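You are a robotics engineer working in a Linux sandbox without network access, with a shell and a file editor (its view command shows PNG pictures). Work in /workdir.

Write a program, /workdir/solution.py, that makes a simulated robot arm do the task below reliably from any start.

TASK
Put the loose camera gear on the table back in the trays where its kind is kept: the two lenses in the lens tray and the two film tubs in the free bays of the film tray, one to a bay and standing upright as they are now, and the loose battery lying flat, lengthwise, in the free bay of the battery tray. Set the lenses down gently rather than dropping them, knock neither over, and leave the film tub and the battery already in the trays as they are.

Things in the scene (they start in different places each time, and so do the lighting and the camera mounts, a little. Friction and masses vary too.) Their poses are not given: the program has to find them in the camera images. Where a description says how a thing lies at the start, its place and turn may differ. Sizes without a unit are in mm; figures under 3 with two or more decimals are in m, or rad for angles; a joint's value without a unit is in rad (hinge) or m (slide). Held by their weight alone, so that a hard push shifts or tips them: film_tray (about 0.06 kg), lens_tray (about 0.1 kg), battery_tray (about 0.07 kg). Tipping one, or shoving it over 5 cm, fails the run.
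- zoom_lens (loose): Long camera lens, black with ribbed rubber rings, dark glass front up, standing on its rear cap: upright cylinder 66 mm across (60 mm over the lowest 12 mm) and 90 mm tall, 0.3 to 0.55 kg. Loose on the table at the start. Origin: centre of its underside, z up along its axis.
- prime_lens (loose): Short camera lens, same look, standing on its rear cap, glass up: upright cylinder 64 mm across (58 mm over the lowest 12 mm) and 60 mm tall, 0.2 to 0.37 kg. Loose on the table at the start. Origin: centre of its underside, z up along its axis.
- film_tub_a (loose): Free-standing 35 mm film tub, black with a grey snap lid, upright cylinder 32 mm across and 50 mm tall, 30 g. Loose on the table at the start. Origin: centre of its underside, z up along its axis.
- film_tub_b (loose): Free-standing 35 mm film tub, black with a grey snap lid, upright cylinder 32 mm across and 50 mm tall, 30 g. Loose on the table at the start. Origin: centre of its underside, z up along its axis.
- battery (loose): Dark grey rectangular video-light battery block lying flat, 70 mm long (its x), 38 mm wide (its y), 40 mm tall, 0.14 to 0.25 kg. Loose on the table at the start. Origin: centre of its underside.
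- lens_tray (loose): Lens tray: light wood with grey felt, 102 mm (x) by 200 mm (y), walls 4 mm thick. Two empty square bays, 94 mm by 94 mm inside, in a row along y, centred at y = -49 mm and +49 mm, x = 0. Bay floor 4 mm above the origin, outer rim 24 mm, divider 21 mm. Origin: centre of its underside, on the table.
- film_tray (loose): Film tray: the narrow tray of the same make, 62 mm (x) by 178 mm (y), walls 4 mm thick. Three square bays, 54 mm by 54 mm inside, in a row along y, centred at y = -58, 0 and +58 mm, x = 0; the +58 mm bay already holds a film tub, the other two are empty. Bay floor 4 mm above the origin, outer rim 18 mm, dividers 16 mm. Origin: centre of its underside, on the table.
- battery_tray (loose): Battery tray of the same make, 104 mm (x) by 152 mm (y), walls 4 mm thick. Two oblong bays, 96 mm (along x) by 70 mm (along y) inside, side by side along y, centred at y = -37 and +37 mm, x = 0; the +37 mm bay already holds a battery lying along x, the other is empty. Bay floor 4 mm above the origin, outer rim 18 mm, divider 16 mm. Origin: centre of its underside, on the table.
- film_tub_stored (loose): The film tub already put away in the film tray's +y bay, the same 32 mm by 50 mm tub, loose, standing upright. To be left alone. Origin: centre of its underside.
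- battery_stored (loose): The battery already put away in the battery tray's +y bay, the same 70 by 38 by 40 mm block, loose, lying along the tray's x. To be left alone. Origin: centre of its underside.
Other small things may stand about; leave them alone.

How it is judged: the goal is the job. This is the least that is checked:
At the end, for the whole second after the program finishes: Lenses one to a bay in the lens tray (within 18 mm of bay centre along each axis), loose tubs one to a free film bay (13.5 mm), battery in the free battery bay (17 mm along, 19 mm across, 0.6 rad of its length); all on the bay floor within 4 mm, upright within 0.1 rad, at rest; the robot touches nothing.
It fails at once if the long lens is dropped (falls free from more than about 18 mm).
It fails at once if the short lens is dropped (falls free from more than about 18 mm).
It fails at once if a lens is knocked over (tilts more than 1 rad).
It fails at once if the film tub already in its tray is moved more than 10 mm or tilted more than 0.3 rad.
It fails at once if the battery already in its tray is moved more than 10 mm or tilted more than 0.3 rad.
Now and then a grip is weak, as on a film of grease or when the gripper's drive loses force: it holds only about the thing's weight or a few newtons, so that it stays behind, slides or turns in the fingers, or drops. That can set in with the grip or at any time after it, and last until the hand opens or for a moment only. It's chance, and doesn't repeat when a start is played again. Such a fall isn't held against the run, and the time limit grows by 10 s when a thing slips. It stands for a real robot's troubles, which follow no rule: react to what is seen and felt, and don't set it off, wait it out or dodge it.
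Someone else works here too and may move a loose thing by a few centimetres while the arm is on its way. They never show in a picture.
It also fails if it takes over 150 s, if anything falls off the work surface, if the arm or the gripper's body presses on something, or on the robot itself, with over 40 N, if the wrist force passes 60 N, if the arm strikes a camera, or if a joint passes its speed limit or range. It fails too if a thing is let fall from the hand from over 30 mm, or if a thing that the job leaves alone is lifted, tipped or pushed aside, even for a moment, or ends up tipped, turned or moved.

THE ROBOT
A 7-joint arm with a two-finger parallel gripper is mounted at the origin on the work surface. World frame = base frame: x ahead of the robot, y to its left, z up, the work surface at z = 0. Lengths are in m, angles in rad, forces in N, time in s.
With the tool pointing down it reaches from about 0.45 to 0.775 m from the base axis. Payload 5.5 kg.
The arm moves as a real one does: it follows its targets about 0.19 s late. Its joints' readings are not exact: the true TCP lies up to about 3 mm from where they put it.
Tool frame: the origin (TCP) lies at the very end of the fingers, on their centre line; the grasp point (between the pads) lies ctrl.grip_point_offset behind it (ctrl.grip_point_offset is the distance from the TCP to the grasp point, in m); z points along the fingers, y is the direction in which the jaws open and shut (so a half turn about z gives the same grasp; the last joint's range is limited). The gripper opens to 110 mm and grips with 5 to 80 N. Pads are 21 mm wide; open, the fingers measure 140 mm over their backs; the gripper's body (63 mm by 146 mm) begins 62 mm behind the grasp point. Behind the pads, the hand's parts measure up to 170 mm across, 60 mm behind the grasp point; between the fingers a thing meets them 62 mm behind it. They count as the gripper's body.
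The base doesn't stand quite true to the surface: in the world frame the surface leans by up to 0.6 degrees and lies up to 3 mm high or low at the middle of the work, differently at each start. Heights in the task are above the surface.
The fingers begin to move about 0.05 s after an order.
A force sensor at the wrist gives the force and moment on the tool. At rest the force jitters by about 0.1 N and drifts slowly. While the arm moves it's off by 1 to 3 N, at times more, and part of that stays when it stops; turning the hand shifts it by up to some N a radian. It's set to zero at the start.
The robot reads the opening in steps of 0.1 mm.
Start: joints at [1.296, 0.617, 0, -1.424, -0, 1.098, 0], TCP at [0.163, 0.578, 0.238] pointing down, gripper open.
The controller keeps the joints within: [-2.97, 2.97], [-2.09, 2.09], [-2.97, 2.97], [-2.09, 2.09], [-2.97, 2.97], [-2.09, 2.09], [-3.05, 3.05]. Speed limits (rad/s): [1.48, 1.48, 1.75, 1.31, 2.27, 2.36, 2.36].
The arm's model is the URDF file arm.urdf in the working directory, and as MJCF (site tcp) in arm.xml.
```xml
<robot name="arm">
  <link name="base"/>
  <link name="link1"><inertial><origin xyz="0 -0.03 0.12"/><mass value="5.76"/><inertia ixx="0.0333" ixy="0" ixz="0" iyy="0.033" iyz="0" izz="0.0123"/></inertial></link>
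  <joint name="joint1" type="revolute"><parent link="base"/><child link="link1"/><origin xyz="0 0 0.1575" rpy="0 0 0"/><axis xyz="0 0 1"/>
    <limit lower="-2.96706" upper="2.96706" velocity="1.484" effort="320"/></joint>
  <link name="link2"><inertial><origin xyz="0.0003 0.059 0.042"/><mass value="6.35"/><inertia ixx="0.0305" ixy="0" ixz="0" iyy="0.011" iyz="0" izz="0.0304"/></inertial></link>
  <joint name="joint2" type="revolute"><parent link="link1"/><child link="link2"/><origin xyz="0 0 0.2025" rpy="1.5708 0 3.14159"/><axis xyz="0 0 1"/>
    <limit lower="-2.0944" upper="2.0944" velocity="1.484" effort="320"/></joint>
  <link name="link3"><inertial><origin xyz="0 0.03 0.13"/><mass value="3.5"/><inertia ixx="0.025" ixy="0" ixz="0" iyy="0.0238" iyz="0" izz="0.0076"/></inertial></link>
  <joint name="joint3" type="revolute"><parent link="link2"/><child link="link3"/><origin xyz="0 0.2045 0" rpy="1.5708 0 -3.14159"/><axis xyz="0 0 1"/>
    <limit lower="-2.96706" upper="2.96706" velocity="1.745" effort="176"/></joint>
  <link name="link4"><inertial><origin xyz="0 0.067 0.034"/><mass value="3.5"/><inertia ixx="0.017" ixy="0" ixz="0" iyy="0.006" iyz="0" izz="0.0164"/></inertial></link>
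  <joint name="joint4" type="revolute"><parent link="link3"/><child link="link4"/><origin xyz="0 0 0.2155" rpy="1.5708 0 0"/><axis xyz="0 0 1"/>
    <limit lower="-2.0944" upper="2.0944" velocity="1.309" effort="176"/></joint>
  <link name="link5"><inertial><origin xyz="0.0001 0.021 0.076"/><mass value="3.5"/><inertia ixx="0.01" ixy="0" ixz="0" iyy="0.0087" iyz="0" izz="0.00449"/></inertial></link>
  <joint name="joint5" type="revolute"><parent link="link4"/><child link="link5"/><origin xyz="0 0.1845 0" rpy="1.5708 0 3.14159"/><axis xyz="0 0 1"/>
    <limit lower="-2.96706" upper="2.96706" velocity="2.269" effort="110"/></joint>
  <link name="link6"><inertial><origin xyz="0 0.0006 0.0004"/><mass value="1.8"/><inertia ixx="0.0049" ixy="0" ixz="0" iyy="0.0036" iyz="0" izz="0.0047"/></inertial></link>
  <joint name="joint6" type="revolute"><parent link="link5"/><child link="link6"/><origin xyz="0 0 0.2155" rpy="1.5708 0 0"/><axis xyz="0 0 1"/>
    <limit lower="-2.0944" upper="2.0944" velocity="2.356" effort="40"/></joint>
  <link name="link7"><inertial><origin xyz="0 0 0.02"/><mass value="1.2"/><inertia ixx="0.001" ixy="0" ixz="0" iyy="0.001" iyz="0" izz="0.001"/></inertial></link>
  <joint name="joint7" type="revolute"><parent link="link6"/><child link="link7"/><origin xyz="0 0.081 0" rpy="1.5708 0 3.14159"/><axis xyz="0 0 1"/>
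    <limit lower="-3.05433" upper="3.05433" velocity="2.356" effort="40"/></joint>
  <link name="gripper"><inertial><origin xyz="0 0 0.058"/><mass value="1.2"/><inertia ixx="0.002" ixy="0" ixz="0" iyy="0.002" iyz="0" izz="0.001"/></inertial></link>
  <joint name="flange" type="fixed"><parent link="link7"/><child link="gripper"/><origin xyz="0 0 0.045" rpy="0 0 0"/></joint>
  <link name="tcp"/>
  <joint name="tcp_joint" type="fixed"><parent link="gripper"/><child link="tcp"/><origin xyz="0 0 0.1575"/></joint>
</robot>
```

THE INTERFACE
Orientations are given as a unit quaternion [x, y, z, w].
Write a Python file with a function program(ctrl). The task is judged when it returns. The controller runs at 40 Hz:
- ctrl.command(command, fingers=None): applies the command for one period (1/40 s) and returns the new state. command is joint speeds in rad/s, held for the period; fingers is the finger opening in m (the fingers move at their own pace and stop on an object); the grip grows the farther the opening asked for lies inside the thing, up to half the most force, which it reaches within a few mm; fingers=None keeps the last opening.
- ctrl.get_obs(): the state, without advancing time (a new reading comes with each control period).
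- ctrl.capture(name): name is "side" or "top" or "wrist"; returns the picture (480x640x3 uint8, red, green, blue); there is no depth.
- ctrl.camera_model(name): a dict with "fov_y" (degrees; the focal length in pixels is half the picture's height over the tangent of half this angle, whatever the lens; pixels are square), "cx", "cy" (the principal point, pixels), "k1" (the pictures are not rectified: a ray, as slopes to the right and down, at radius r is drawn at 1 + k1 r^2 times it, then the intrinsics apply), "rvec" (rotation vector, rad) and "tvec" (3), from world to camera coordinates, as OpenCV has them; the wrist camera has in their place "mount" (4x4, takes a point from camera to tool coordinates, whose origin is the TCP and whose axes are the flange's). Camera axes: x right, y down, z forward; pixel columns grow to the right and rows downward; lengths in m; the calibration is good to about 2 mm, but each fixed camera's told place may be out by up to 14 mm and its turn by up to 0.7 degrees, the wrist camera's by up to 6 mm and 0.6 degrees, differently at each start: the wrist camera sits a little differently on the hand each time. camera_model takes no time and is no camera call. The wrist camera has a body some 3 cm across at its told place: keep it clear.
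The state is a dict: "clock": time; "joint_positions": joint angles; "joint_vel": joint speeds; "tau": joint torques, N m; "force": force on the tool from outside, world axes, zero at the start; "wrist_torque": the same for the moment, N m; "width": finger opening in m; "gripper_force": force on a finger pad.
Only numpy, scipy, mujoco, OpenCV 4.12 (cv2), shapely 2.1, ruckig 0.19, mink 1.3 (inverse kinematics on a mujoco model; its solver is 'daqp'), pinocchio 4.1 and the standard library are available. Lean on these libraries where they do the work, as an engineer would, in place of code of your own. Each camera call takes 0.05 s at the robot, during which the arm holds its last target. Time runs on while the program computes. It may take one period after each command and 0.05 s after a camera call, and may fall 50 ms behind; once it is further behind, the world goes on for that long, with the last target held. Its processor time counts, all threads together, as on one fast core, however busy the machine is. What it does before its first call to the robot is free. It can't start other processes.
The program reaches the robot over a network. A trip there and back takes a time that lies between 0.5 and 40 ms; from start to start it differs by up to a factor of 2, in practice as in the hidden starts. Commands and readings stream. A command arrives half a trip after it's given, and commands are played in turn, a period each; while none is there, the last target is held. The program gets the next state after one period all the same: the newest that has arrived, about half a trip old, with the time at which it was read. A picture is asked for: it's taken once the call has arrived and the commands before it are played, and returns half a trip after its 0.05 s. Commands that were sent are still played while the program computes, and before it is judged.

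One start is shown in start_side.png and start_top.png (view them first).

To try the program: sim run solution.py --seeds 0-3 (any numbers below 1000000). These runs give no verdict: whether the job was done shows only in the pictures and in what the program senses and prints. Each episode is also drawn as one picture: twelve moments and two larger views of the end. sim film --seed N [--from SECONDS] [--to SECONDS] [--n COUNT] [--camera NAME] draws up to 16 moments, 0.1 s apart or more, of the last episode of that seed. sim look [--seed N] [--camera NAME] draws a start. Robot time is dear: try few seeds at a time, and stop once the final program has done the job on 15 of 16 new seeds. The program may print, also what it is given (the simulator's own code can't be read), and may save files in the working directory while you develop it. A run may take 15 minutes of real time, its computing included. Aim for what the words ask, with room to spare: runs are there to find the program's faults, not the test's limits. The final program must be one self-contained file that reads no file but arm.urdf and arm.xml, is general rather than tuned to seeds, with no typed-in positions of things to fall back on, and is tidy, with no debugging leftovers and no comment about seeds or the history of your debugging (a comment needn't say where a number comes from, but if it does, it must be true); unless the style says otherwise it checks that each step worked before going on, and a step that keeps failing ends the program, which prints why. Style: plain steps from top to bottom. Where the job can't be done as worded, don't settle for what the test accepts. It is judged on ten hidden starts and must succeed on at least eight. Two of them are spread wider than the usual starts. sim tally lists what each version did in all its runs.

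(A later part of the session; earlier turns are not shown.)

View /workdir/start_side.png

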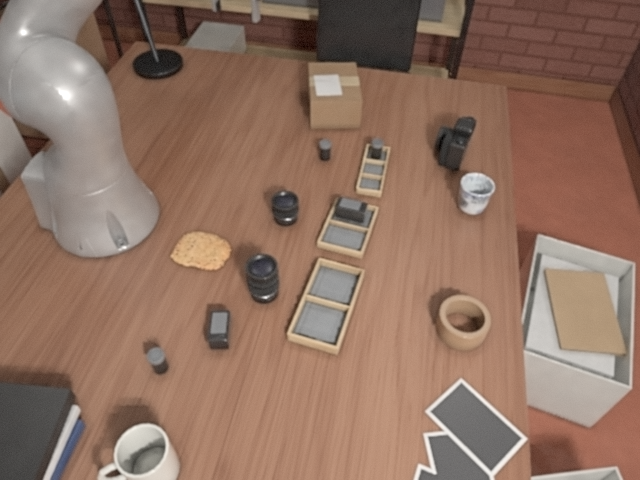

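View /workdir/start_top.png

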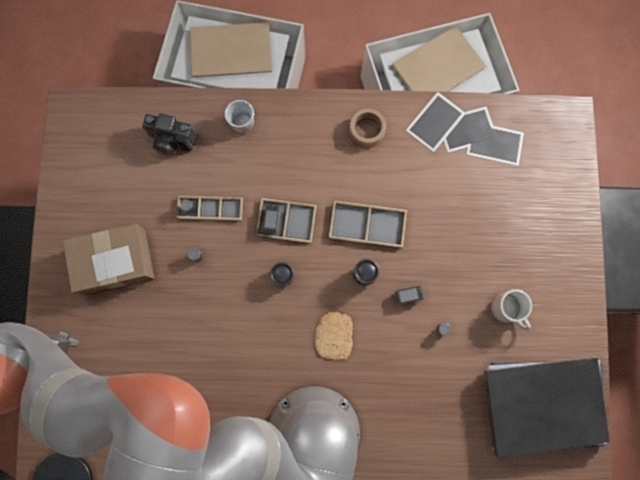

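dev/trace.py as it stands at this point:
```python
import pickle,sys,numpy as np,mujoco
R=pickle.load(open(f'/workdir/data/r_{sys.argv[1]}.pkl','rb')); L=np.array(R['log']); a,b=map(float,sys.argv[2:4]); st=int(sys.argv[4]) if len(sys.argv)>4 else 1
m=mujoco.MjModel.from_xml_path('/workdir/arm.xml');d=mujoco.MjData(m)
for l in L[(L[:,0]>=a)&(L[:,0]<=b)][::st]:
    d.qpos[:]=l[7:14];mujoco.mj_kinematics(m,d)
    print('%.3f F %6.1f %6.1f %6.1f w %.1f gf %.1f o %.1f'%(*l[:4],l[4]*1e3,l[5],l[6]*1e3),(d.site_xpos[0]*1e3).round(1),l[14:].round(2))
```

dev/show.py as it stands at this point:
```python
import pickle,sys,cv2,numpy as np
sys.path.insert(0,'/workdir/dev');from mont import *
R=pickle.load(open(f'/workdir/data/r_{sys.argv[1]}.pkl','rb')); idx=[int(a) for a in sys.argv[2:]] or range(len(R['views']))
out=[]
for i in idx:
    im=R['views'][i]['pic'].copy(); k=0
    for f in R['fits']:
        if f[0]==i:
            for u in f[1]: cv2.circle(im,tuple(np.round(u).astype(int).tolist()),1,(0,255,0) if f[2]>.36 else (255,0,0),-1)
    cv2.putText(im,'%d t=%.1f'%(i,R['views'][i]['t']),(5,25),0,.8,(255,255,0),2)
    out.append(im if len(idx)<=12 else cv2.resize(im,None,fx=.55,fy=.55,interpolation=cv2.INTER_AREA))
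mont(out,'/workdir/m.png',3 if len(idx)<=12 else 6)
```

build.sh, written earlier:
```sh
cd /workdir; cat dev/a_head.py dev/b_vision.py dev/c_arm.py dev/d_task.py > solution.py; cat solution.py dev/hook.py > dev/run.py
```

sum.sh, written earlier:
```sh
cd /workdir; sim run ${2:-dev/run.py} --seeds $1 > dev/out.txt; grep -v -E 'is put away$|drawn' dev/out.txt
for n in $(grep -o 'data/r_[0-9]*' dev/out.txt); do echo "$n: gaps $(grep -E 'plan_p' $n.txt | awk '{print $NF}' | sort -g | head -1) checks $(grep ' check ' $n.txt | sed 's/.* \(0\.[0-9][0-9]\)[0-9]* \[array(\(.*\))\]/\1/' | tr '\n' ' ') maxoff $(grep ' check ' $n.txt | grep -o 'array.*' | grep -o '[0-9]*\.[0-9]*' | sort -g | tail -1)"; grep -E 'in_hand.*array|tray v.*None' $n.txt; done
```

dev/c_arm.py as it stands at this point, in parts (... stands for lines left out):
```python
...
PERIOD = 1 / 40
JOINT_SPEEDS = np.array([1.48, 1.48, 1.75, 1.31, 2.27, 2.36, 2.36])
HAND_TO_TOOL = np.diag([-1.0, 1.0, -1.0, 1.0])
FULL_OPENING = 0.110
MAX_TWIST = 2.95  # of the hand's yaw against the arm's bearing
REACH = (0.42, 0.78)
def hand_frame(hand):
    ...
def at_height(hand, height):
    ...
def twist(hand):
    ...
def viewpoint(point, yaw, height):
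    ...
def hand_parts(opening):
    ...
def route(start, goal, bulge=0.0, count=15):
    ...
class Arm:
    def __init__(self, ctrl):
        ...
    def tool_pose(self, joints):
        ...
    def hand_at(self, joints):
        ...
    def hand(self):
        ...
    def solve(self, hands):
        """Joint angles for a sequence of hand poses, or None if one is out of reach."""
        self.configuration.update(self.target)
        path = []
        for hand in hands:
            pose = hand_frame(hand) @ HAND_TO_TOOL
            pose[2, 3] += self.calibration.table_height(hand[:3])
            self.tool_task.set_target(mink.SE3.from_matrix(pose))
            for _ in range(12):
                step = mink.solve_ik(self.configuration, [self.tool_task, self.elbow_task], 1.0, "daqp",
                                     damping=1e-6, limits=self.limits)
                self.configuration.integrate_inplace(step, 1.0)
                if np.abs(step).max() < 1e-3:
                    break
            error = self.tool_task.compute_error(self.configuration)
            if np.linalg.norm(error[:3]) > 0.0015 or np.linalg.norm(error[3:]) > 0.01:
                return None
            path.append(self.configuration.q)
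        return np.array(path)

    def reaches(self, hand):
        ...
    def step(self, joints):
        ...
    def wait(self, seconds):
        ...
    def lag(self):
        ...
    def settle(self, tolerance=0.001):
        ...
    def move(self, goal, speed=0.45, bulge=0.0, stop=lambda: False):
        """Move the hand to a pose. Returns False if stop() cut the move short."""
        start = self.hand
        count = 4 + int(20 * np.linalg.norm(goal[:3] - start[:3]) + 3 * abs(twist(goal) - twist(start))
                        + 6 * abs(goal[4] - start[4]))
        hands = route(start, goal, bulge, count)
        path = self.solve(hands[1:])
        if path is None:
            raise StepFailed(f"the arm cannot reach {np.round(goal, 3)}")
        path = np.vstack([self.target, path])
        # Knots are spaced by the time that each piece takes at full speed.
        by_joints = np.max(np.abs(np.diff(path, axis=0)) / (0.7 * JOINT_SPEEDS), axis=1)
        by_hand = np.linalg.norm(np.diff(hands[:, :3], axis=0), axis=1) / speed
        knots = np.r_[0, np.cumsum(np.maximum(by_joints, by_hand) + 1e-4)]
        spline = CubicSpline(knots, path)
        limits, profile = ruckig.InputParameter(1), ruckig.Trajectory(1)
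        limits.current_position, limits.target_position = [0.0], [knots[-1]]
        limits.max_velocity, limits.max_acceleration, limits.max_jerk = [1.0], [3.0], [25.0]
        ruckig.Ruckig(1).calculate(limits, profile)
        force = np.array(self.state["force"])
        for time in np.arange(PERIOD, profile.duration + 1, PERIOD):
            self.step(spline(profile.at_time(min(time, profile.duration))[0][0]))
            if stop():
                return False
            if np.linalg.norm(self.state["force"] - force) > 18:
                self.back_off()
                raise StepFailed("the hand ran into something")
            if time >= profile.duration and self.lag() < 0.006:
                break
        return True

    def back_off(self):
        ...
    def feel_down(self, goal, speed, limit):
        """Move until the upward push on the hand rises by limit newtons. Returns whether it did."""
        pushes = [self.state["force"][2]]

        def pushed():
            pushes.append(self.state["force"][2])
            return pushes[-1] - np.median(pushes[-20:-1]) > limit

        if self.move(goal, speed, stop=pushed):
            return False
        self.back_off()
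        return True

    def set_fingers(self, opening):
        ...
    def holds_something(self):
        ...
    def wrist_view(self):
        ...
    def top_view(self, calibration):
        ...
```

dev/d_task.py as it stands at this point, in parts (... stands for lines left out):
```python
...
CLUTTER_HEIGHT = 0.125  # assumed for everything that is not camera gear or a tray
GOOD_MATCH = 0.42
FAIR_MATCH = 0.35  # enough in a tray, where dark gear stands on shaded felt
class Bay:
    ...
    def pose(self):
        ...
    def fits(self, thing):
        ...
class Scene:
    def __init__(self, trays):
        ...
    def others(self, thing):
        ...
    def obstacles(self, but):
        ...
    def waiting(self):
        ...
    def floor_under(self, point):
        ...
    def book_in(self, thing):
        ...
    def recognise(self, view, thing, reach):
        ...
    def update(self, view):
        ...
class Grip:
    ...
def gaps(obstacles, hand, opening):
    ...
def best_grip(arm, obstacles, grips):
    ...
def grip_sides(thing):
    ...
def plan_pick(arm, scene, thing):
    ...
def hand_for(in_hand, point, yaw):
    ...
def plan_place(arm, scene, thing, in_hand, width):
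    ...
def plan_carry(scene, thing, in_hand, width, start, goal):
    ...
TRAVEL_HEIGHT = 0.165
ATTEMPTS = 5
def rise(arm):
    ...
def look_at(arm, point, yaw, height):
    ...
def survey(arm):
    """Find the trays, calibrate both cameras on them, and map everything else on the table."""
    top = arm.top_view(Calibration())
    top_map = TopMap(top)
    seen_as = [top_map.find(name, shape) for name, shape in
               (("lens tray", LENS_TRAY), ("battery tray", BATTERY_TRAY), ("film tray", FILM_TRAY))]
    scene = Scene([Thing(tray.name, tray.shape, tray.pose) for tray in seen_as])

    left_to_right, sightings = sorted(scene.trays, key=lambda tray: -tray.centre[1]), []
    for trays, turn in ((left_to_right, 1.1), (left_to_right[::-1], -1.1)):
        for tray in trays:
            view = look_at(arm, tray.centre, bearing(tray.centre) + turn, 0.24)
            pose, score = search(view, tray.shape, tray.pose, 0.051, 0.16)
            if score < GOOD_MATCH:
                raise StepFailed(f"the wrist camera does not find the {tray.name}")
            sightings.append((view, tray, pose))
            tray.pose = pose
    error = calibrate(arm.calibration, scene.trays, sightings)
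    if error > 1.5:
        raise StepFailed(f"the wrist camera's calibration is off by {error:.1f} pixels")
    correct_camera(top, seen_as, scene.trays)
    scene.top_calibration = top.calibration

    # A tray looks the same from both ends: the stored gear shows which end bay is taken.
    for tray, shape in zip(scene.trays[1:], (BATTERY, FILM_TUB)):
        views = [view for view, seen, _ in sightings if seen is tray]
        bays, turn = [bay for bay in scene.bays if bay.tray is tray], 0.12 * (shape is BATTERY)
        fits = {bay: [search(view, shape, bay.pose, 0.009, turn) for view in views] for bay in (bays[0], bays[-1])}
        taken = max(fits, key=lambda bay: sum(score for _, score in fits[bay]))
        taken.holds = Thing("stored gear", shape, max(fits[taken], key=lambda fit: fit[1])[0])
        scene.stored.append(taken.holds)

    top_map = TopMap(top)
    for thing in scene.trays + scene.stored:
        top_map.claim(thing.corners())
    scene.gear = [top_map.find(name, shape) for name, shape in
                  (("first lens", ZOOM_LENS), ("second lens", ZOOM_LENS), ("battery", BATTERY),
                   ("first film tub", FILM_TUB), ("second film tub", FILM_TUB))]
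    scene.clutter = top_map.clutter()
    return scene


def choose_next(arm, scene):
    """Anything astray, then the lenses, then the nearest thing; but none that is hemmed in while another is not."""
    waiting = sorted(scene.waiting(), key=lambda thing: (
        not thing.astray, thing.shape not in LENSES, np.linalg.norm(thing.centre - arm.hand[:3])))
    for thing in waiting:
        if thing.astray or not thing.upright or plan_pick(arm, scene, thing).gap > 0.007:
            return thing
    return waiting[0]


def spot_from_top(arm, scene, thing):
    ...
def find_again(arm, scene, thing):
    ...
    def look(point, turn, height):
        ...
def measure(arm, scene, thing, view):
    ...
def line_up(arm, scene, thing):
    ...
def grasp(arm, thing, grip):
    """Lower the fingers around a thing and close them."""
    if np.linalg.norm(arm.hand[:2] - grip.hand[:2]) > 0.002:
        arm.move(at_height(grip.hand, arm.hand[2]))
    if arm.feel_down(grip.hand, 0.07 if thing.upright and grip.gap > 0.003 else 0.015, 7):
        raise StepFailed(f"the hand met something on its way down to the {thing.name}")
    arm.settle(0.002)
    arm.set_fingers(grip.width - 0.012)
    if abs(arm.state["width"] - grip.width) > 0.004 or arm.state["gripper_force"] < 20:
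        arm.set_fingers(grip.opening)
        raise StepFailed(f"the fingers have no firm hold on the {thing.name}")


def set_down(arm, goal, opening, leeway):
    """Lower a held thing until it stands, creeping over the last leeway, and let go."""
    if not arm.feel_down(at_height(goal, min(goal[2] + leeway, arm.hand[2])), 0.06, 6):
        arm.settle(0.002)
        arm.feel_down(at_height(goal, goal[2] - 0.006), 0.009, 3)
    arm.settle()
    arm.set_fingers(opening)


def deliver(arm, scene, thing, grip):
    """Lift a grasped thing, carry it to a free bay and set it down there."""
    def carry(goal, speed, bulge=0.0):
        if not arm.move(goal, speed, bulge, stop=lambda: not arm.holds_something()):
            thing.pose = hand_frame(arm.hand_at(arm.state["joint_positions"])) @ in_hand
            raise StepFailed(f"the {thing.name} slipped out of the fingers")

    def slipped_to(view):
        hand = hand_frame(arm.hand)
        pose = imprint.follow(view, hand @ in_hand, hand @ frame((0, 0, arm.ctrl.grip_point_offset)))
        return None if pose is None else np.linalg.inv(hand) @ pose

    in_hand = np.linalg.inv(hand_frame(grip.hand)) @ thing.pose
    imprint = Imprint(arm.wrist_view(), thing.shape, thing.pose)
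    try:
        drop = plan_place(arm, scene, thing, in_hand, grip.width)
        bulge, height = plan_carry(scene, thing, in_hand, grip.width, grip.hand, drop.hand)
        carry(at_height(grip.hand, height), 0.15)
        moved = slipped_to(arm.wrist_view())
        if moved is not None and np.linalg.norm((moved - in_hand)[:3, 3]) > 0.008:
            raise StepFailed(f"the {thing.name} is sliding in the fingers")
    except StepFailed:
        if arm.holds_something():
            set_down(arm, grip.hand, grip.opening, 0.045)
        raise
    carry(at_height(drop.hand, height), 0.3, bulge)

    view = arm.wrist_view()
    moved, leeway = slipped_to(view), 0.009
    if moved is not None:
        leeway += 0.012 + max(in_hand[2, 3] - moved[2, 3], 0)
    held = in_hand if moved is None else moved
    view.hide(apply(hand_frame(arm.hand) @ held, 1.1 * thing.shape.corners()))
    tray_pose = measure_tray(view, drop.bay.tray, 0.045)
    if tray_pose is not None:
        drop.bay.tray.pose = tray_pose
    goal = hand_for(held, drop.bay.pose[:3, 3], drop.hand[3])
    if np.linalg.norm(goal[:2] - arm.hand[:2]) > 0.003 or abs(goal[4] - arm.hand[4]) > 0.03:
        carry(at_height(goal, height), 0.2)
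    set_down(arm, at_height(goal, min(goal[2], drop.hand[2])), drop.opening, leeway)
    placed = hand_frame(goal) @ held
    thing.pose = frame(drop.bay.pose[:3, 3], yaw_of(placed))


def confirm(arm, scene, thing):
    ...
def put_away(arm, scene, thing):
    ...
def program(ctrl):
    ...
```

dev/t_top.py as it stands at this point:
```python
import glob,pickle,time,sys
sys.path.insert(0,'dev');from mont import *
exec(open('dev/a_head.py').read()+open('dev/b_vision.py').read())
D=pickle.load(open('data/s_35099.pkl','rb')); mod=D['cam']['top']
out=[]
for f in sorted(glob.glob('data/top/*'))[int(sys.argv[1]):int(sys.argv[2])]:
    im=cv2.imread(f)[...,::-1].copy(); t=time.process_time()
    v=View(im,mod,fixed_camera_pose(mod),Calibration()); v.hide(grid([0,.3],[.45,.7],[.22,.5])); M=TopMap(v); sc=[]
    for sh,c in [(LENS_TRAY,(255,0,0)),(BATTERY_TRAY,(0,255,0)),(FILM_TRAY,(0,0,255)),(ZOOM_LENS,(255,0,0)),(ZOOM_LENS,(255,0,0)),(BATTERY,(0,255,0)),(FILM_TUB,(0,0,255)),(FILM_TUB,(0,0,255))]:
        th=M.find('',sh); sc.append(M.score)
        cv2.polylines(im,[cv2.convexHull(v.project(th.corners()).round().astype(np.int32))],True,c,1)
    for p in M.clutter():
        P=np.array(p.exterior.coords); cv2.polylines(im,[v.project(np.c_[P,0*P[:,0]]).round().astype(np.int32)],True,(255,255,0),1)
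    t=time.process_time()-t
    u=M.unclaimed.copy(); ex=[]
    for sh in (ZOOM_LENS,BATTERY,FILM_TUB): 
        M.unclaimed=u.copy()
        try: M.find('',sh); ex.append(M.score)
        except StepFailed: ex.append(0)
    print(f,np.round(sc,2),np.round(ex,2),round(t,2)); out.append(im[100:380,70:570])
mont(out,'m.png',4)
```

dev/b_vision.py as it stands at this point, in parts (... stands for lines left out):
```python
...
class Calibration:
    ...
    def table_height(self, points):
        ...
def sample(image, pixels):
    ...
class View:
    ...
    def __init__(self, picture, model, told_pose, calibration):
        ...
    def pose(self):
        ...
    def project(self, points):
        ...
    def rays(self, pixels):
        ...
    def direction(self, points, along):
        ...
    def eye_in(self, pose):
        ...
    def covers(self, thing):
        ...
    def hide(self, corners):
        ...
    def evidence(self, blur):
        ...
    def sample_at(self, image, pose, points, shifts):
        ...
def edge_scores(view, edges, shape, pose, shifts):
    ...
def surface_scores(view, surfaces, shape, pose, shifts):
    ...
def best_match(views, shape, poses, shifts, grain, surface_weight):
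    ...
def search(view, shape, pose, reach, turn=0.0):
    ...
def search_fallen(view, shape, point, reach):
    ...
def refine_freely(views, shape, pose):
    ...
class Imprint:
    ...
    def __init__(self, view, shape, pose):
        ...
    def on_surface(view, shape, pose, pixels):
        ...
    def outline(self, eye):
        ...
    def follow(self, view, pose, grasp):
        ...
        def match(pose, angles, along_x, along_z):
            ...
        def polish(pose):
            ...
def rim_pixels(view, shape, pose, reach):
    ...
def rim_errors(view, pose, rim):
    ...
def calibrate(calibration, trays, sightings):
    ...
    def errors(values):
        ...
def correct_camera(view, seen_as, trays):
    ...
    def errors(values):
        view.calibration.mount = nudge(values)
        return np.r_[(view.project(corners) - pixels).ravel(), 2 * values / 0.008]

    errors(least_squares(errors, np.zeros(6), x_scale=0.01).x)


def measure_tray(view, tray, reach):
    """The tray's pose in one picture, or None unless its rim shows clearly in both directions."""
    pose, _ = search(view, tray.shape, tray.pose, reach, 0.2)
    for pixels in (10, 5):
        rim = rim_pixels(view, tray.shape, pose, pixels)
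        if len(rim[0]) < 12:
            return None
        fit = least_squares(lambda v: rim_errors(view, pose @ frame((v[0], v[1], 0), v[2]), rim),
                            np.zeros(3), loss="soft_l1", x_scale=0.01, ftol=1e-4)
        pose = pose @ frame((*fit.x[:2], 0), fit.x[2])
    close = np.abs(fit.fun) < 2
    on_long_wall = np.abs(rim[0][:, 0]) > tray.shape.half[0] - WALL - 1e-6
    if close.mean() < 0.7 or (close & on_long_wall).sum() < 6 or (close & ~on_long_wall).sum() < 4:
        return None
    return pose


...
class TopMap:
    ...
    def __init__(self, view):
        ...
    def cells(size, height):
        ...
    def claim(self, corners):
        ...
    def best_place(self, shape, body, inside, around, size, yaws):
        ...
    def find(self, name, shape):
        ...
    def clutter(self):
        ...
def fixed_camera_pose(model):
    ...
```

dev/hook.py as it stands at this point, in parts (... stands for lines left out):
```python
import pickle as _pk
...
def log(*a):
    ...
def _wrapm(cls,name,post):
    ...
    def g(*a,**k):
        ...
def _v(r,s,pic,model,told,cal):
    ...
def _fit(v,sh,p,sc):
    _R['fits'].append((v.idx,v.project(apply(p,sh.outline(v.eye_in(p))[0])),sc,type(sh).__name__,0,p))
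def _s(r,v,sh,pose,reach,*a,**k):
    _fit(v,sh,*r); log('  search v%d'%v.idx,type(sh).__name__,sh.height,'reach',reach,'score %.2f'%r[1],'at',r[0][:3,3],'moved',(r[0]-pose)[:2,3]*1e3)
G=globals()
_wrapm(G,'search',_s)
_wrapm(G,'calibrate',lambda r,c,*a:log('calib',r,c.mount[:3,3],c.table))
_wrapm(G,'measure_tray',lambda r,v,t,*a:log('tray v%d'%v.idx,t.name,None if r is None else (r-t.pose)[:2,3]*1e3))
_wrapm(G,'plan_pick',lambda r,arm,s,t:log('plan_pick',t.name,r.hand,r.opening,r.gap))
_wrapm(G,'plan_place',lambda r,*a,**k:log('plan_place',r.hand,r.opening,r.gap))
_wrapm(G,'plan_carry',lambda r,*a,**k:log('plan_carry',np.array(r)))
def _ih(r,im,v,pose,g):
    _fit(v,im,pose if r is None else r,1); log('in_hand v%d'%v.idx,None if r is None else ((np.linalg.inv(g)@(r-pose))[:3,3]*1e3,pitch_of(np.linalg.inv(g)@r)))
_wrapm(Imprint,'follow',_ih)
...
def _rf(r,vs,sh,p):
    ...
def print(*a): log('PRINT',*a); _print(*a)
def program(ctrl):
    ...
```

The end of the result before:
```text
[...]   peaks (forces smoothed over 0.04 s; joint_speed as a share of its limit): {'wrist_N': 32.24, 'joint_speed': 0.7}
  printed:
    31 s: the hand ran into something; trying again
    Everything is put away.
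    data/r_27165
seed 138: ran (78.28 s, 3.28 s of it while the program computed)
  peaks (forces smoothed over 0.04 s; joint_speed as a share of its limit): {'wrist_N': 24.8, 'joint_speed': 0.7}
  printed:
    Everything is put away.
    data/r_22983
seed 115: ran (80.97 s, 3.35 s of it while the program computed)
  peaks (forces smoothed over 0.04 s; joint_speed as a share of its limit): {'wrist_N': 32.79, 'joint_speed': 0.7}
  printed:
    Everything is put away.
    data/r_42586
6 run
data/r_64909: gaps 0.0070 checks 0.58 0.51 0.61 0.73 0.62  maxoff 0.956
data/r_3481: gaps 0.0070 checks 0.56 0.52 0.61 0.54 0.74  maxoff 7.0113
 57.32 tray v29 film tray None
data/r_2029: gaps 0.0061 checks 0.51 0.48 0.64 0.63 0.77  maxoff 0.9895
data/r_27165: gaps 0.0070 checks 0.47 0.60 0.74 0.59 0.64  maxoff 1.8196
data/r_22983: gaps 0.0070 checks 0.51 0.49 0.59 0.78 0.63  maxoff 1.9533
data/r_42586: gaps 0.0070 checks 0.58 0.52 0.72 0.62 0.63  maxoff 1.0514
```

```bash
cd /workdir; awk '$1>24 && $1<50' data/r_27165.txt; python dev/trace.py 27165 30.0 31.2 2; awk '$1>49 && $1<64' data/r_3481.txt; python dev/show.py 3481 26 27 29 30 ; cp m.png m2.png;  python dev/show.py 27165 13 14 15 16 17 18; python - <<'E'
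import pickle,numpy as np
for n in (64909,3481,2029,42586,22983):
    L=np.array(pickle.load(open(f'/workdir/data/r_{n}.pkl','rb'))['log']); F=np.linalg.norm(L[:,1:4],axis=1); i=np.flatnonzero((F>9)&(F>=np.roll(F,1))&(F>np.roll(F,-1))); print(n,[(round(L[k,0],1),round(F[k])) for k in i])
E
```

View /workdir/m.png

View /workdir/m2.png

```text
 24.66   search v12 Lens 0.0600 reach 0.0150 score 0.47 at [0.5566 0.0132 0.004 ] moved [ 0.  -0.4]
 24.66 check first lens 0.4745 [array([-0.0065, -0.3999])]
 24.66 PRINT 25 s: the first lens is put away
 24.66 plan_pick second lens [ 0.3675 -0.2875  0.044   4.1888  0.    ] 0.0880 0.0305
 24.66 plan_pick second lens [ 0.3675 -0.2875  0.044   4.1888  0.    ] 0.0880 0.0305
 26.39   search v13 Lens 0.0900 reach 0.0120 score 0.72 at [ 0.3705 -0.2905  0.    ] moved [ 3. -3.]
 26.39   search v13 Lens 0.0600 reach 0.0120 score 0.57 at [ 0.3739 -0.2825  0.    ] moved [6.4 5. ]
 26.39   search v13 Tub 0.0500 reach 0.0120 score 0.65 at [ 0.3891 -0.3696  0.    ] moved [1.6 0.4]
 26.39 plan_pick second lens [ 0.3705 -0.2905  0.044   4.1888  0.    ] 0.0880 0.0283
 27.52   search v14 Lens 0.0900 reach 0.0120 score 0.69 at [ 0.3709 -0.2905  0.    ] moved [0.4 0. ]
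 27.52   search v14 Lens 0.0600 reach 0.0120 score 0.54 at [ 0.3749 -0.2795  0.    ] moved [ 4.4 11. ]
 27.52   search v14 Tub 0.0500 reach 0.0120 score 0.66 at [ 0.3891 -0.3696  0.    ] moved [0. 0.]
 28.95 feel False left 0.0
 29.32 fingers 0.0540 0.0656 39.9847
 29.41 plan_place [ 0.555   0.1115  0.048   5.1214 -0.    ] 0.0820 0.0240
 29.41 plan_carry [0.    0.133]
 30.08 feel False left 0.0
 30.83 feel True left 6.2
 31.08 fingers 0.0880 0.0873 0.0000
 31.08 PRINT 31 s: the hand ran into something; trying again
 33.49 fallen v16 [(np.float64(0.79), array([ 0.3709, -0.2905,  0.002 ]), array([0., 0., 1.])), (np.float64(0.41), array([ 0.4294, -0.2921,  0.035 ]), array([-0.9659,  0.2588,  0.    ]))]
 35.88 refine [16, 17] 0.7237 [ 0.3726 -0.2895 -0.0033] [0. 0. 1.]
 35.88   search v17 Lens 0.0900 reach 0.0060 score 0.74 at [ 0.373  -0.2885  0.    ] moved [0.4 1. ]
 35.88 plan_pick second lens [ 0.373  -0.2885  0.044   1.0472  0.    ] 0.0880 0.0313
 37.56   search v18 Lens 0.0900 reach 0.0120 score 0.72 at [ 0.372  -0.2875  0.    ] moved [-1.  1.]
 37.56   search v18 Lens 0.0600 reach 0.0120 score 0.65 at [ 0.369  -0.2965  0.    ] moved [-4. -8.]
 37.56   search v18 Tub 0.0500 reach 0.0120 score 0.65 at [ 0.3901 -0.3662  0.    ] moved [1.  3.4]
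 37.56 plan_pick second lens [ 0.372  -0.2875  0.044   1.0472  0.    ] 0.0880 0.0282
 38.69   search v19 Lens 0.0900 reach 0.0120 score 0.68 at [ 0.3714 -0.2881  0.    ] moved [-0.6 -0.6]
 38.69   search v19 Lens 0.0600 reach 0.0120 score 0.63 at [ 0.3676 -0.2991  0.    ] moved [ -4.4 -11.6]
 40.12 feel False left 0.0
 40.49 fingers 0.0540 0.0656 39.9823
 40.58 plan_place [ 0.555   0.1115  0.048   1.9798 -0.    ] 0.0820 0.0240
 40.58 plan_carry [0.    0.133]
 42.02 in_hand v21 None
 44.52 in_hand v22 None
 44.52   search v22 TrayShape 0.0240 reach 0.0450 score 0.72 at [0.5568 0.0661 0.    ] moved [1.  3.6]
 44.52 tray v22 lens tray [-0.9847  1.5545]
 46.44 feel False left 0.0
 48.14 feel True left 6.3
 48.37 fingers 0.0820 0.0814 0.0000
 49.71   search v23 Lens 0.0900 reach 0.0150 score 0.60 at [0.5535 0.1141 0.004 ] moved [-0.4  1. ]
 49.71 check second lens 0.6035 [array([-0.3817,  1.0071])]
 49.71 PRINT 50 s: the second lens is put away
 49.71 plan_pick battery [0.4095 0.119  0.021  1.9649 0.    ] 0.0600 0.0315
 49.71 plan_pick battery [0.4095 0.119  0.021  1.9649 0.    ] 0.0600 0.0315
30.008 F   -2.8    0.4   -3.7 w 65.6 gf 40.0 o 54.0 [ 370.7 -290.3   45. ] [-0.03 -0.07 -0.02]
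30.058 F   -2.8    0.6   -3.7 w 65.6 gf 40.0 o 54.0 [ 370.7 -290.3   44.8] [-0.02 -0.06 -0.03]
30.108 F   -3.1    0.5   -3.9 w 65.6 gf 40.0 o 54.0 [ 370.7 -290.4   44.7] [-0.03 -0.05 -0.02]
30.158 F   -3.1    0.5   -4.0 w 65.6 gf 40.0 o 54.0 [ 370.8 -290.4   44.6] [-0.04 -0.07 -0.03]
30.208 F   -3.1    0.4   -4.2 w 65.6 gf 40.0 o 54.0 [ 370.8 -290.4   44.6] [-0.05 -0.06 -0.03]
30.258 F   -2.9    0.4   -3.9 w 65.6 gf 40.0 o 54.0 [ 370.8 -290.4   44.6] [-0.02 -0.07 -0.03]
30.308 F   -3.1    0.5   -4.1 w 65.6 gf 40.0 o 54.0 [ 370.8 -290.4   44.5] [-0.03 -0.07 -0.02]
30.358 F   -3.1    0.5   -4.0 w 65.6 gf 40.0 o 54.0 [ 370.8 -290.4   44.4] [-0.04 -0.06 -0.03]
30.408 F   -3.0    0.5   -3.9 w 65.6 gf 40.0 o 54.0 [ 370.8 -290.4   44.3] [-0.03 -0.07 -0.02]
30.458 F   -2.9    0.7   -3.9 w 65.6 gf 40.0 o 54.0 [ 370.8 -290.4   44.2] [-0.04 -0.07 -0.03]
30.508 F   -3.1    0.5   -3.8 w 65.6 gf 40.0 o 54.0 [ 370.8 -290.4   44. ] [-0.02 -0.05 -0.02]
30.558 F   -2.9    0.2   -4.0 w 65.6 gf 40.0 o 54.0 [ 370.8 -290.4   43.7] [-0.03 -0.06 -0.02]
30.608 F   -4.2    1.4    4.9 w 65.6 gf 40.0 o 54.0 [ 370.8 -290.4   43.4] [ 0.05  0.04 -0.02]
30.658 F   -8.8    5.0   30.1 w 65.6 gf 40.0 o 54.0 [ 370.8 -290.4   43.2] [ 0.87  1.04 -0.01]
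30.708 F   -8.6    5.0   26.6 w 65.6 gf 40.0 o 54.0 [ 370.8 -290.5   43.2] [ 0.83  0.98 -0.01]
30.758 F   -7.4    3.9   17.6 w 65.6 gf 40.0 o 54.0 [ 370.8 -290.4   43.3] [ 0.61  0.72 -0.  ]
30.808 F   -6.0    3.0   11.4 w 65.6 gf 40.0 o 54.0 [ 370.8 -290.4   43.3] [ 0.42  0.5  -0.02]
30.858 F   -5.1    2.3    7.4 w 65.6 gf 40.0 o 88.0 [ 370.8 -290.4   43.3] [ 0.28  0.31 -0.02]
30.908 F   -3.1    0.5   -0.2 w 67.0 gf 0.0 o 88.0 [ 370.8 -290.4   43.3] [-0.   -0.05 -0.02]
30.958 F   -2.8    0.6   -0.1 w 78.5 gf 0.0 o 88.0 [ 370.8 -290.4   43.3] [-0.03 -0.06 -0.01]
31.008 F   -3.0    0.6    0.0 w 84.8 gf 0.0 o 88.0 [ 370.8 -290.4   43.3] [-0.01 -0.06 -0.02]
31.058 F   -3.0    0.7    0.1 w 86.9 gf 0.0 o 88.0 [ 370.8 -290.4   43.3] [-0.02 -0.05 -0.02]
31.108 F   -2.9    0.6    0.1 w 87.6 gf 0.0 o 88.0 [ 370.8 -290.4   43.3] [-0.02 -0.06 -0.01]
31.158 F   -3.0    0.7    0.0 w 87.9 gf 0.0 o 88.0 [ 370.8 -290.4   43.3] [-0.02 -0.07 -0.02]
 50.40   search v24 Tub 0.0500 reach 0.0150 score 0.61 at [0.5951 0.255  0.004 ] moved [0.4 0. ]
 50.40 check second film tub 0.6116 [array([0.3956, 0.0592])]
 50.40 PRINT 50 s: the second film tub is put away
 50.40 plan_pick first film tub [0.48   0.115  0.025  4.7124 0.    ] 0.0540 0.0375
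 50.40 plan_pick first film tub [0.48   0.115  0.025  4.7124 0.    ] 0.0540 0.0375
 51.91   search v25 Tub 0.0500 reach 0.0120 score 0.65 at [0.479 0.115 0.   ] moved [-1.  0.]
 51.91 plan_pick first film tub [0.479  0.115  0.025  4.7124 0.    ] 0.0540 0.0385
 53.17   search v26 Tub 0.0500 reach 0.0120 score 0.64 at [0.4786 0.1146 0.    ] moved [-0.4 -0.4]
 54.29 feel False left 0.0
 54.67 fingers 0.0200 0.0314 39.9795
 54.76 plan_place [ 0.5861  0.1976  0.029   4.5639 -0.    ] 0.0480 0.0110
 54.76 plan_carry [0.    0.068]
 55.88 in_hand v28 None
 57.32 in_hand v29 None
 57.32   search v29 TrayShape 0.0180 reach 0.0450 score 0.53 at [0.5971 0.249  0.    ] moved [ 2.4 -6. ]
 57.32 tray v29 film tray None
 58.49 feel False left 0.0
 60.17 feel True left 6.4
 60.39 fingers 0.0480 0.0472 0.0000
 61.80   search v30 Tub 0.0500 reach 0.0150 score 0.54 at [0.5865 0.1976 0.004 ] moved [0.4 0. ]
 61.80 check first film tub 0.5409 [array([0.3956, 0.0592])]
 61.80 PRINT 62 s: the first film tub is put away
 61.80 plan_pick battery [ 0.45    0.395   0.021  -1.5416  0.    ] 0.0600 0.0274
 61.80 plan_pick battery [ 0.45    0.395   0.021  -1.5416  0.    ] 0.0600 0.0274
 63.23   search v31 Battery 0.0400 reach 0.0120 score 0.78 at [0.4476 0.4066 0.    ] moved [-2.4 11.6]
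 63.23 plan_pick battery [ 0.4476  0.4066  0.021  -1.5683  0.    ] 0.0600 0.0141
64909 [(np.float64(17.0), 9), (np.float64(22.6), 21), (np.float64(28.7), 10), (np.float64(34.2), 23), (np.float64(40.2), 10), (np.float64(46.2), 28), (np.float64(52.3), 9), (np.float64(60.7), 11)]
3481 [(np.float64(16.9), 11), (np.float64(22.6), 15), (np.float64(29.8), 10), (np.float64(35.4), 14), (np.float64(48.6), 25), (np.float64(54.8), 10), (np.float64(60.0), 27), (np.float64(73.0), 15)]
2029 [(np.float64(25.3), 27), (np.float64(41.7), 19), (np.float64(55.1), 24), (np.float64(67.4), 21), (np.float64(73.9), 11), (np.float64(79.6), 12)]
42586 [(np.float64(23.6), 38), (np.float64(29.7), 10), (np.float64(37.0), 35), (np.float64(43.2), 10), (np.float64(51.8), 20), (np.float64(58.1), 9), (np.float64(64.4), 19), (np.float64(71.3), 9), (np.float64(77.8), 18)]
22983 [(np.float64(17.4), 11), (np.float64(23.2), 16), (np.float64(29.6), 10), (np.float64(29.7), 10), (np.float64(35.4), 18), (np.float64(47.5), 25), (np.float64(54.0), 11), (np.float64(61.9), 18), (np.float64(75.2), 29)]
```

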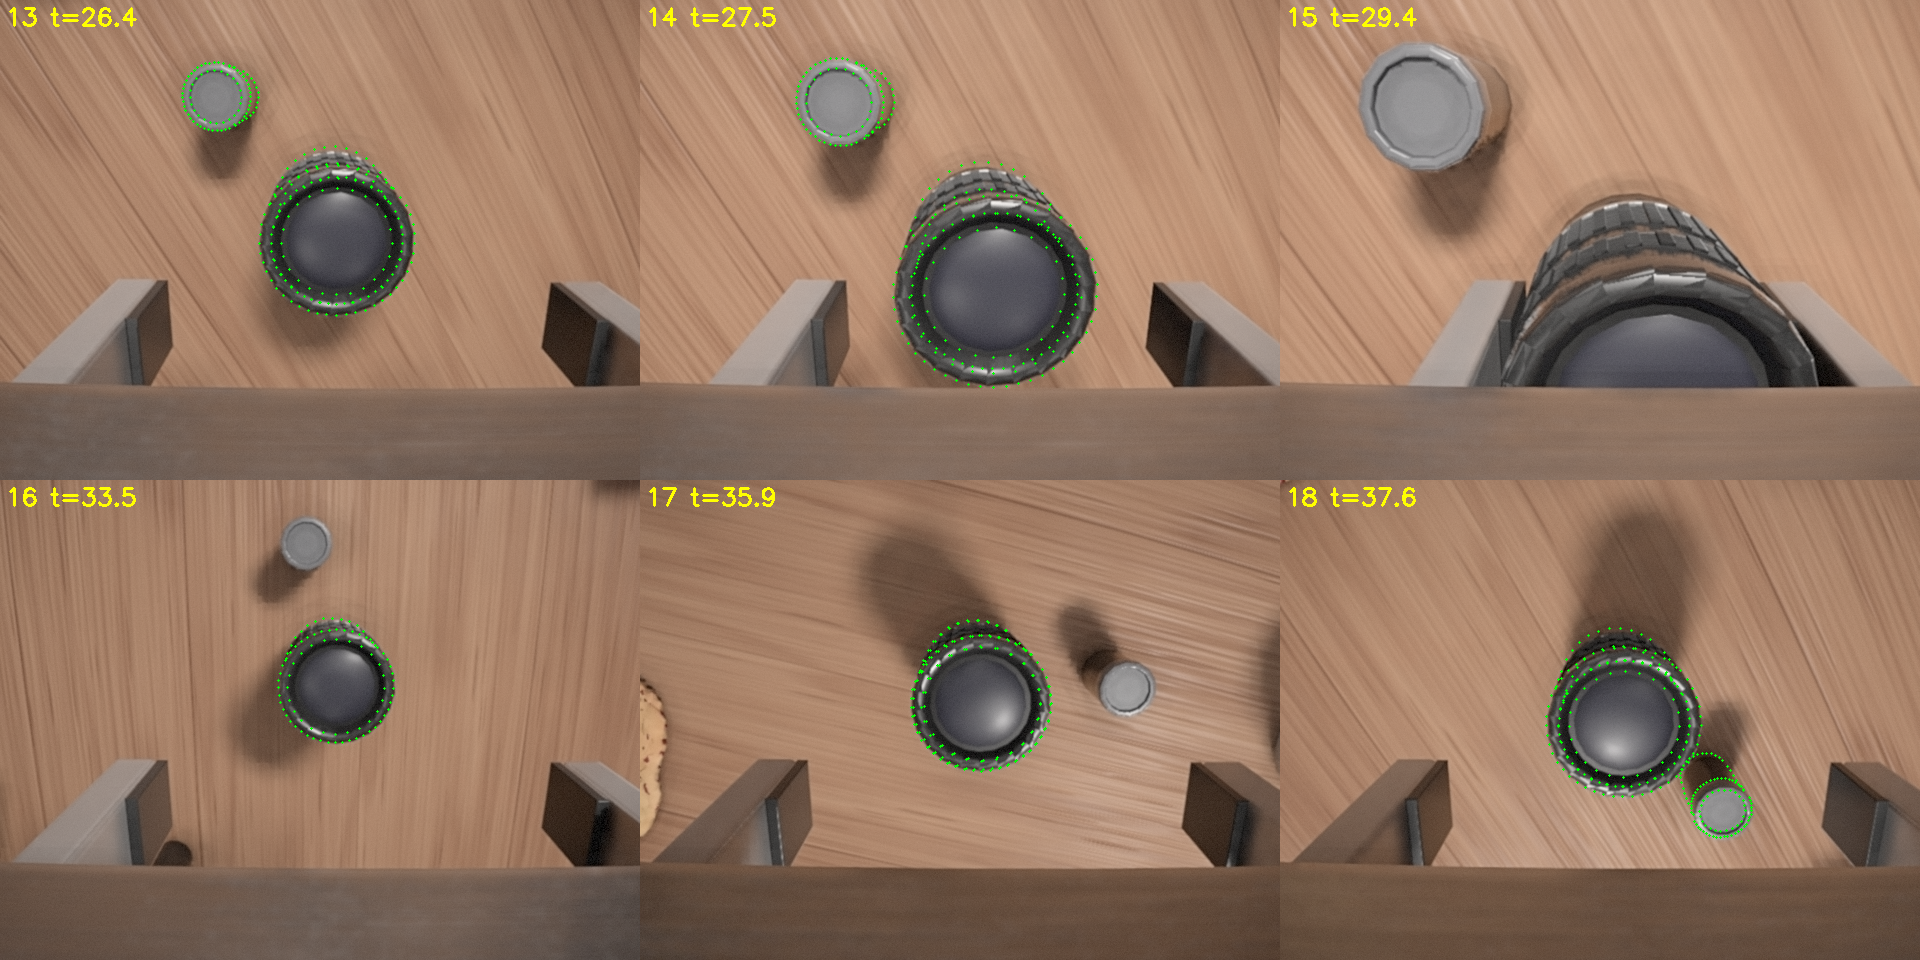

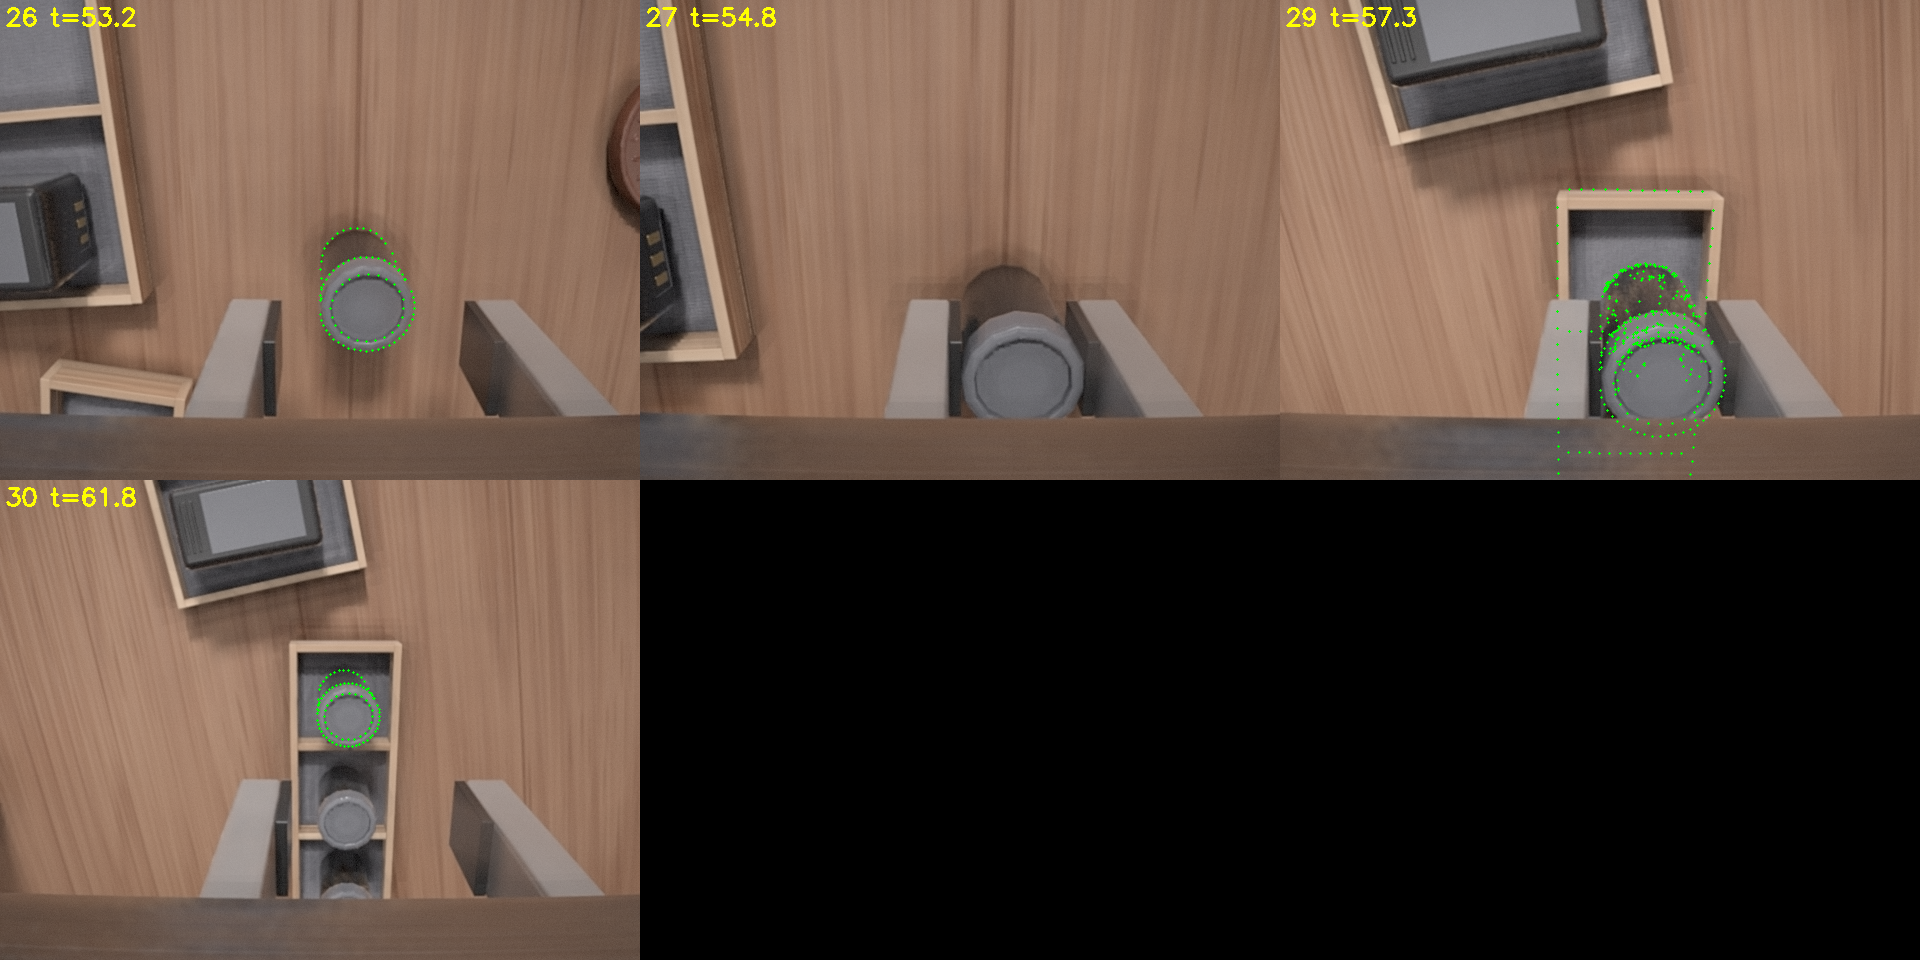

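```bash
cd /workdir; grep check data/r_3481.txt; python - <<'E'
s=open('dev/c_arm.py').read()
s=s.replace('''        limits.max_velocity, limits.max_acceleration, limits.max_jerk = [1.0], [3.0], [25.0]
''','''        haste = np.clip(0.3 / speed, 3, 20)  # slow moves need less time to get up to speed
        limits.max_velocity, limits.max_acceleration, limits.max_jerk = [1.0], [haste], [3 * haste ** 2]
''')
s=s.replace('''        force = np.array(self.state["force"])
''','''        force_limit = max(22, np.linalg.norm(self.state["force"]) + 10)
''').replace('''np.linalg.norm(self.state["force"] - force) > 18''','''np.linalg.norm(self.state["force"]) > force_limit''')
open('dev/c_arm.py','w').write(s)
s=open('dev/d_task.py').read()
s=s.replace('''    arm.settle(0.002)
    arm.set_fingers(grip.width''','''    arm.settle(0.0006)
    arm.set_fingers(grip.width''')
a=s.index('    if not arm.feel_down(at_height(goal, min('); b=s.index('def deliver')
s=s[:a]+'''    for above, speed, limit in ((leeway, 0.06, 6), (0.002, 0.01, 4), (-0.007, 0.004, 2.5)):
        if arm.hand[2] > goal[2] + above and arm.feel_down(at_height(goal, goal[2] + above), speed, limit):
            break
        arm.settle(0.002)
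    arm.set_fingers(opening)


'''+s[b:]
s=s.replace('''    tray_pose = measure_tray(view, drop.bay.tray, 0.045)
    if tray_pose is not None:
        drop.bay.tray.pose = tray_pose
''','''    if not measure_tray(view, drop.bay.tray, reach=0.006, points=12):
        measure_tray(view, drop.bay.tray, reach=0.045, points=30)
''')
s=s.replace('''    scene.clutter = top_map.clutter()
''','''    scene.clutter = top_map.clutter()

    # Only the wrist camera can tell the two lenses apart, and seeing one of them is enough.
    for view, _, _ in sightings:
        scene.update(view)
    if not scene.long_lens_votes:
        lens = min(scene.gear[:2], key=lambda thing: np.linalg.norm(thing.centre - arm.hand[:3]))
        scene.update(look_at(arm, lens.centre, bearing(lens.centre) + twist(arm.hand), 0.2))
''')
s=s.replace('''    """Anything astray, then the lenses, then the nearest thing; but none that is hemmed in while another is not."""
    waiting = sorted(scene.waiting(), key=lambda thing: (
        not thing.astray, thing.shape not in LENSES, np.linalg.norm(thing.centre - arm.hand[:3])))
''','''    """Anything astray, then the tallest thing; but none that is hemmed in while another is not."""
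    waiting = sorted(scene.waiting(), key=lambda thing: (
        not thing.astray, -thing.shape.height, np.linalg.norm(thing.centre - arm.hand[:3])))
''')
open('dev/d_task.py','w').write(s)
s=open('dev/b_vision.py').read()
s=s.replace('''def measure_tray(view, tray, reach):
    """The tray's pose in one picture, or None unless its rim shows clearly in both directions."""
    pose, _ = search(view, tray.shape, tray.pose, reach, 0.2)''','''def measure_tray(view, tray, reach, points):
    """Update a tray's pose if enough points of its rim show, in both directions. Returns whether they do."""
    pose, _ = search(view, tray.shape, tray.pose, reach, 5 * reach)''').replace('''< 12:
            return None''','''< points:
            return False''').replace('''        return None
    return pose

''','''        return False
    tray.pose = pose
    return True

''')
open('dev/b_vision.py','w').write(s)
s=open('dev/hook.py').read()
s=s.replace("None if r is None else (r-t.pose)[:2,3]*1e3))","t.pose[:2,3] if r else None))").replace("lambda r,v,t,*a:log('tray","lambda r,v,t,*a,**k:log('tray")
open('dev/hook.py','w').write(s)
E
cat > dev/inj.py <<'E'
import sys
code='''
PLAN=%s
_st={'n':-1,'t':None,'k':0}
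def _g(r,arm,thing,grip): _st.update(n=_st['n']+1,t=arm.state['clock'],k=0,w=grip.width)
_wrapm(G,'grasp',_g)
class _C:
    def __init__(s,c): s.c=c
    def __getattr__(s,a): return getattr(s.c,a)
    def command(s,v,fingers=None):
        p=PLAN.get(_st['n'])
        if p and _A[0].state['clock']>_st['t']+p[0] and _st['k']<p[1]:
            if _st['k']==0: log('INJECT',p)
            _st['k']+=1; fingers=max(fingers,_st['w']+p[2])
        return s.c.command(v,fingers=fingers)
_p0=program
def program(c): _p0(_C(c))
'''%sys.argv[1]
open('/workdir/dev/run_inj.py','w').write(open('/workdir/dev/run.py').read().replace('#INJECT',code))
E
sh dev/build.sh; python dev/inj.py "{0:(0.3,40,0.002),2:(0.45,3,0.0003),4:(2.0,10,0.003)}"; sh dev/sum.sh 6 dev/run_inj.py; f=$(ls -t data/r_*.txt|head -1); awk '$1>11.5' $f | grep -v -E 'TrayShape|plan_pick'
```

```text
 24.43 check second lens 0.5635 [array([0.4582, 0.7142])]
 37.03 check first lens 0.5259 [array([-0.1767, -1.0624])]
 50.40 check second film tub 0.6116 [array([0.3956, 0.0592])]
 61.80 check first film tub 0.5409 [array([0.3956, 0.0592])]
 74.75 check battery 0.7415 [array([ 7.0113, -0.0386])]
seed 6: stopped at 20.85 s: the force at the wrist passed 60 N (20.85 s, 1.87 s of it while the program computed)
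  peaks (forces smoothed over 0.04 s; joint_speed as a share of its limit): {'wrist_N': 66.24, 'joint_speed': 0.7}
  printed:
    data/r_13647
1 run
data/r_13647: gaps 0.0240 checks  maxoff 
 20.46 in_hand v11 (array([  0.0697,   0.    , -42.0207]), np.float64(0.02))
 11.68 calib 0.0459 [-0.002  -0.0017  0.0068] [ 0.0012 -0.0008  0.0008]
 11.68   search v2 Battery 0.0400 reach 0.0090 score 0.31 at [ 0.6224 -0.1171  0.004 ] moved [12.   9.6]
 11.68   search v5 Battery 0.0400 reach 0.0090 score 0.28 at [ 0.598  -0.1333  0.004 ] moved [-12.4  -6.6]
 11.68   search v2 Battery 0.0400 reach 0.0090 score 0.81 at [ 0.6016 -0.0569  0.004 ] moved [ 4.4 -3. ]
 11.68   search v5 Battery 0.0400 reach 0.0090 score 0.70 at [ 0.6016 -0.0569  0.004 ] moved [ 4.4 -3. ]
 11.68   search v1 Tub 0.0500 reach 0.0090 score 0.27 at [0.6549 0.1595 0.004 ] moved [-9.4 10.6]
 11.68   search v6 Tub 0.0500 reach 0.0090 score 0.35 at [0.6767 0.1599 0.004 ] moved [12.4 11. ]
 11.68   search v1 Tub 0.0500 reach 0.0090 score 0.71 at [0.6704 0.2664 0.004 ] moved [-0.6  1.6]
 11.68   search v6 Tub 0.0500 reach 0.0090 score 0.58 at [0.6704 0.2664 0.004 ] moved [-0.6  1.6]
 11.68   search v5 Tub 0.0500 reach 0.0120 score 0.65 at [ 0.4491 -0.0685  0.    ] moved [1.6 4. ]
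 14.07   search v7 Lens 0.0900 reach 0.0120 score 0.32 at [0.521 0.126 0.   ] moved [6. 6.]
 14.07   search v7 Lens 0.0600 reach 0.0120 score 0.70 at [0.5216 0.1246 0.    ] moved [6.6 4.6]
 14.07   search v7 Battery 0.0400 reach 0.0120 score 0.79 at [0.4179 0.0859 0.    ] moved [0.4 3.4]
 16.23   search v8 Lens 0.0900 reach 0.0120 score 0.69 at [ 0.2989 -0.311   0.    ] moved [-3.6  4. ]
 16.23   search v8 Lens 0.0600 reach 0.0120 score 0.50 at [ 0.2989 -0.301   0.    ] moved [-3.6 14. ]
 17.35   search v9 Lens 0.0900 reach 0.0120 score 0.67 at [ 0.2985 -0.3106  0.    ] moved [-0.4  0.4]
 17.35   search v9 Lens 0.0600 reach 0.0120 score 0.42 at [ 0.3069 -0.2974  0.    ] moved [ 8.  13.6]
 18.68 feel False left 0.0
 19.20 fingers 0.0540 0.0656 40.0005
 19.29 plan_place [ 0.5229 -0.2639  0.048   4.6311 -0.    ] 0.0820 0.0240
 19.29 plan_carry [0.    0.093]
 19.52 INJECT (0.3, 40, 0.002)
 20.46 in_hand v11 (array([  0.0697,   0.    , -42.0207]), np.float64(0.02))
```

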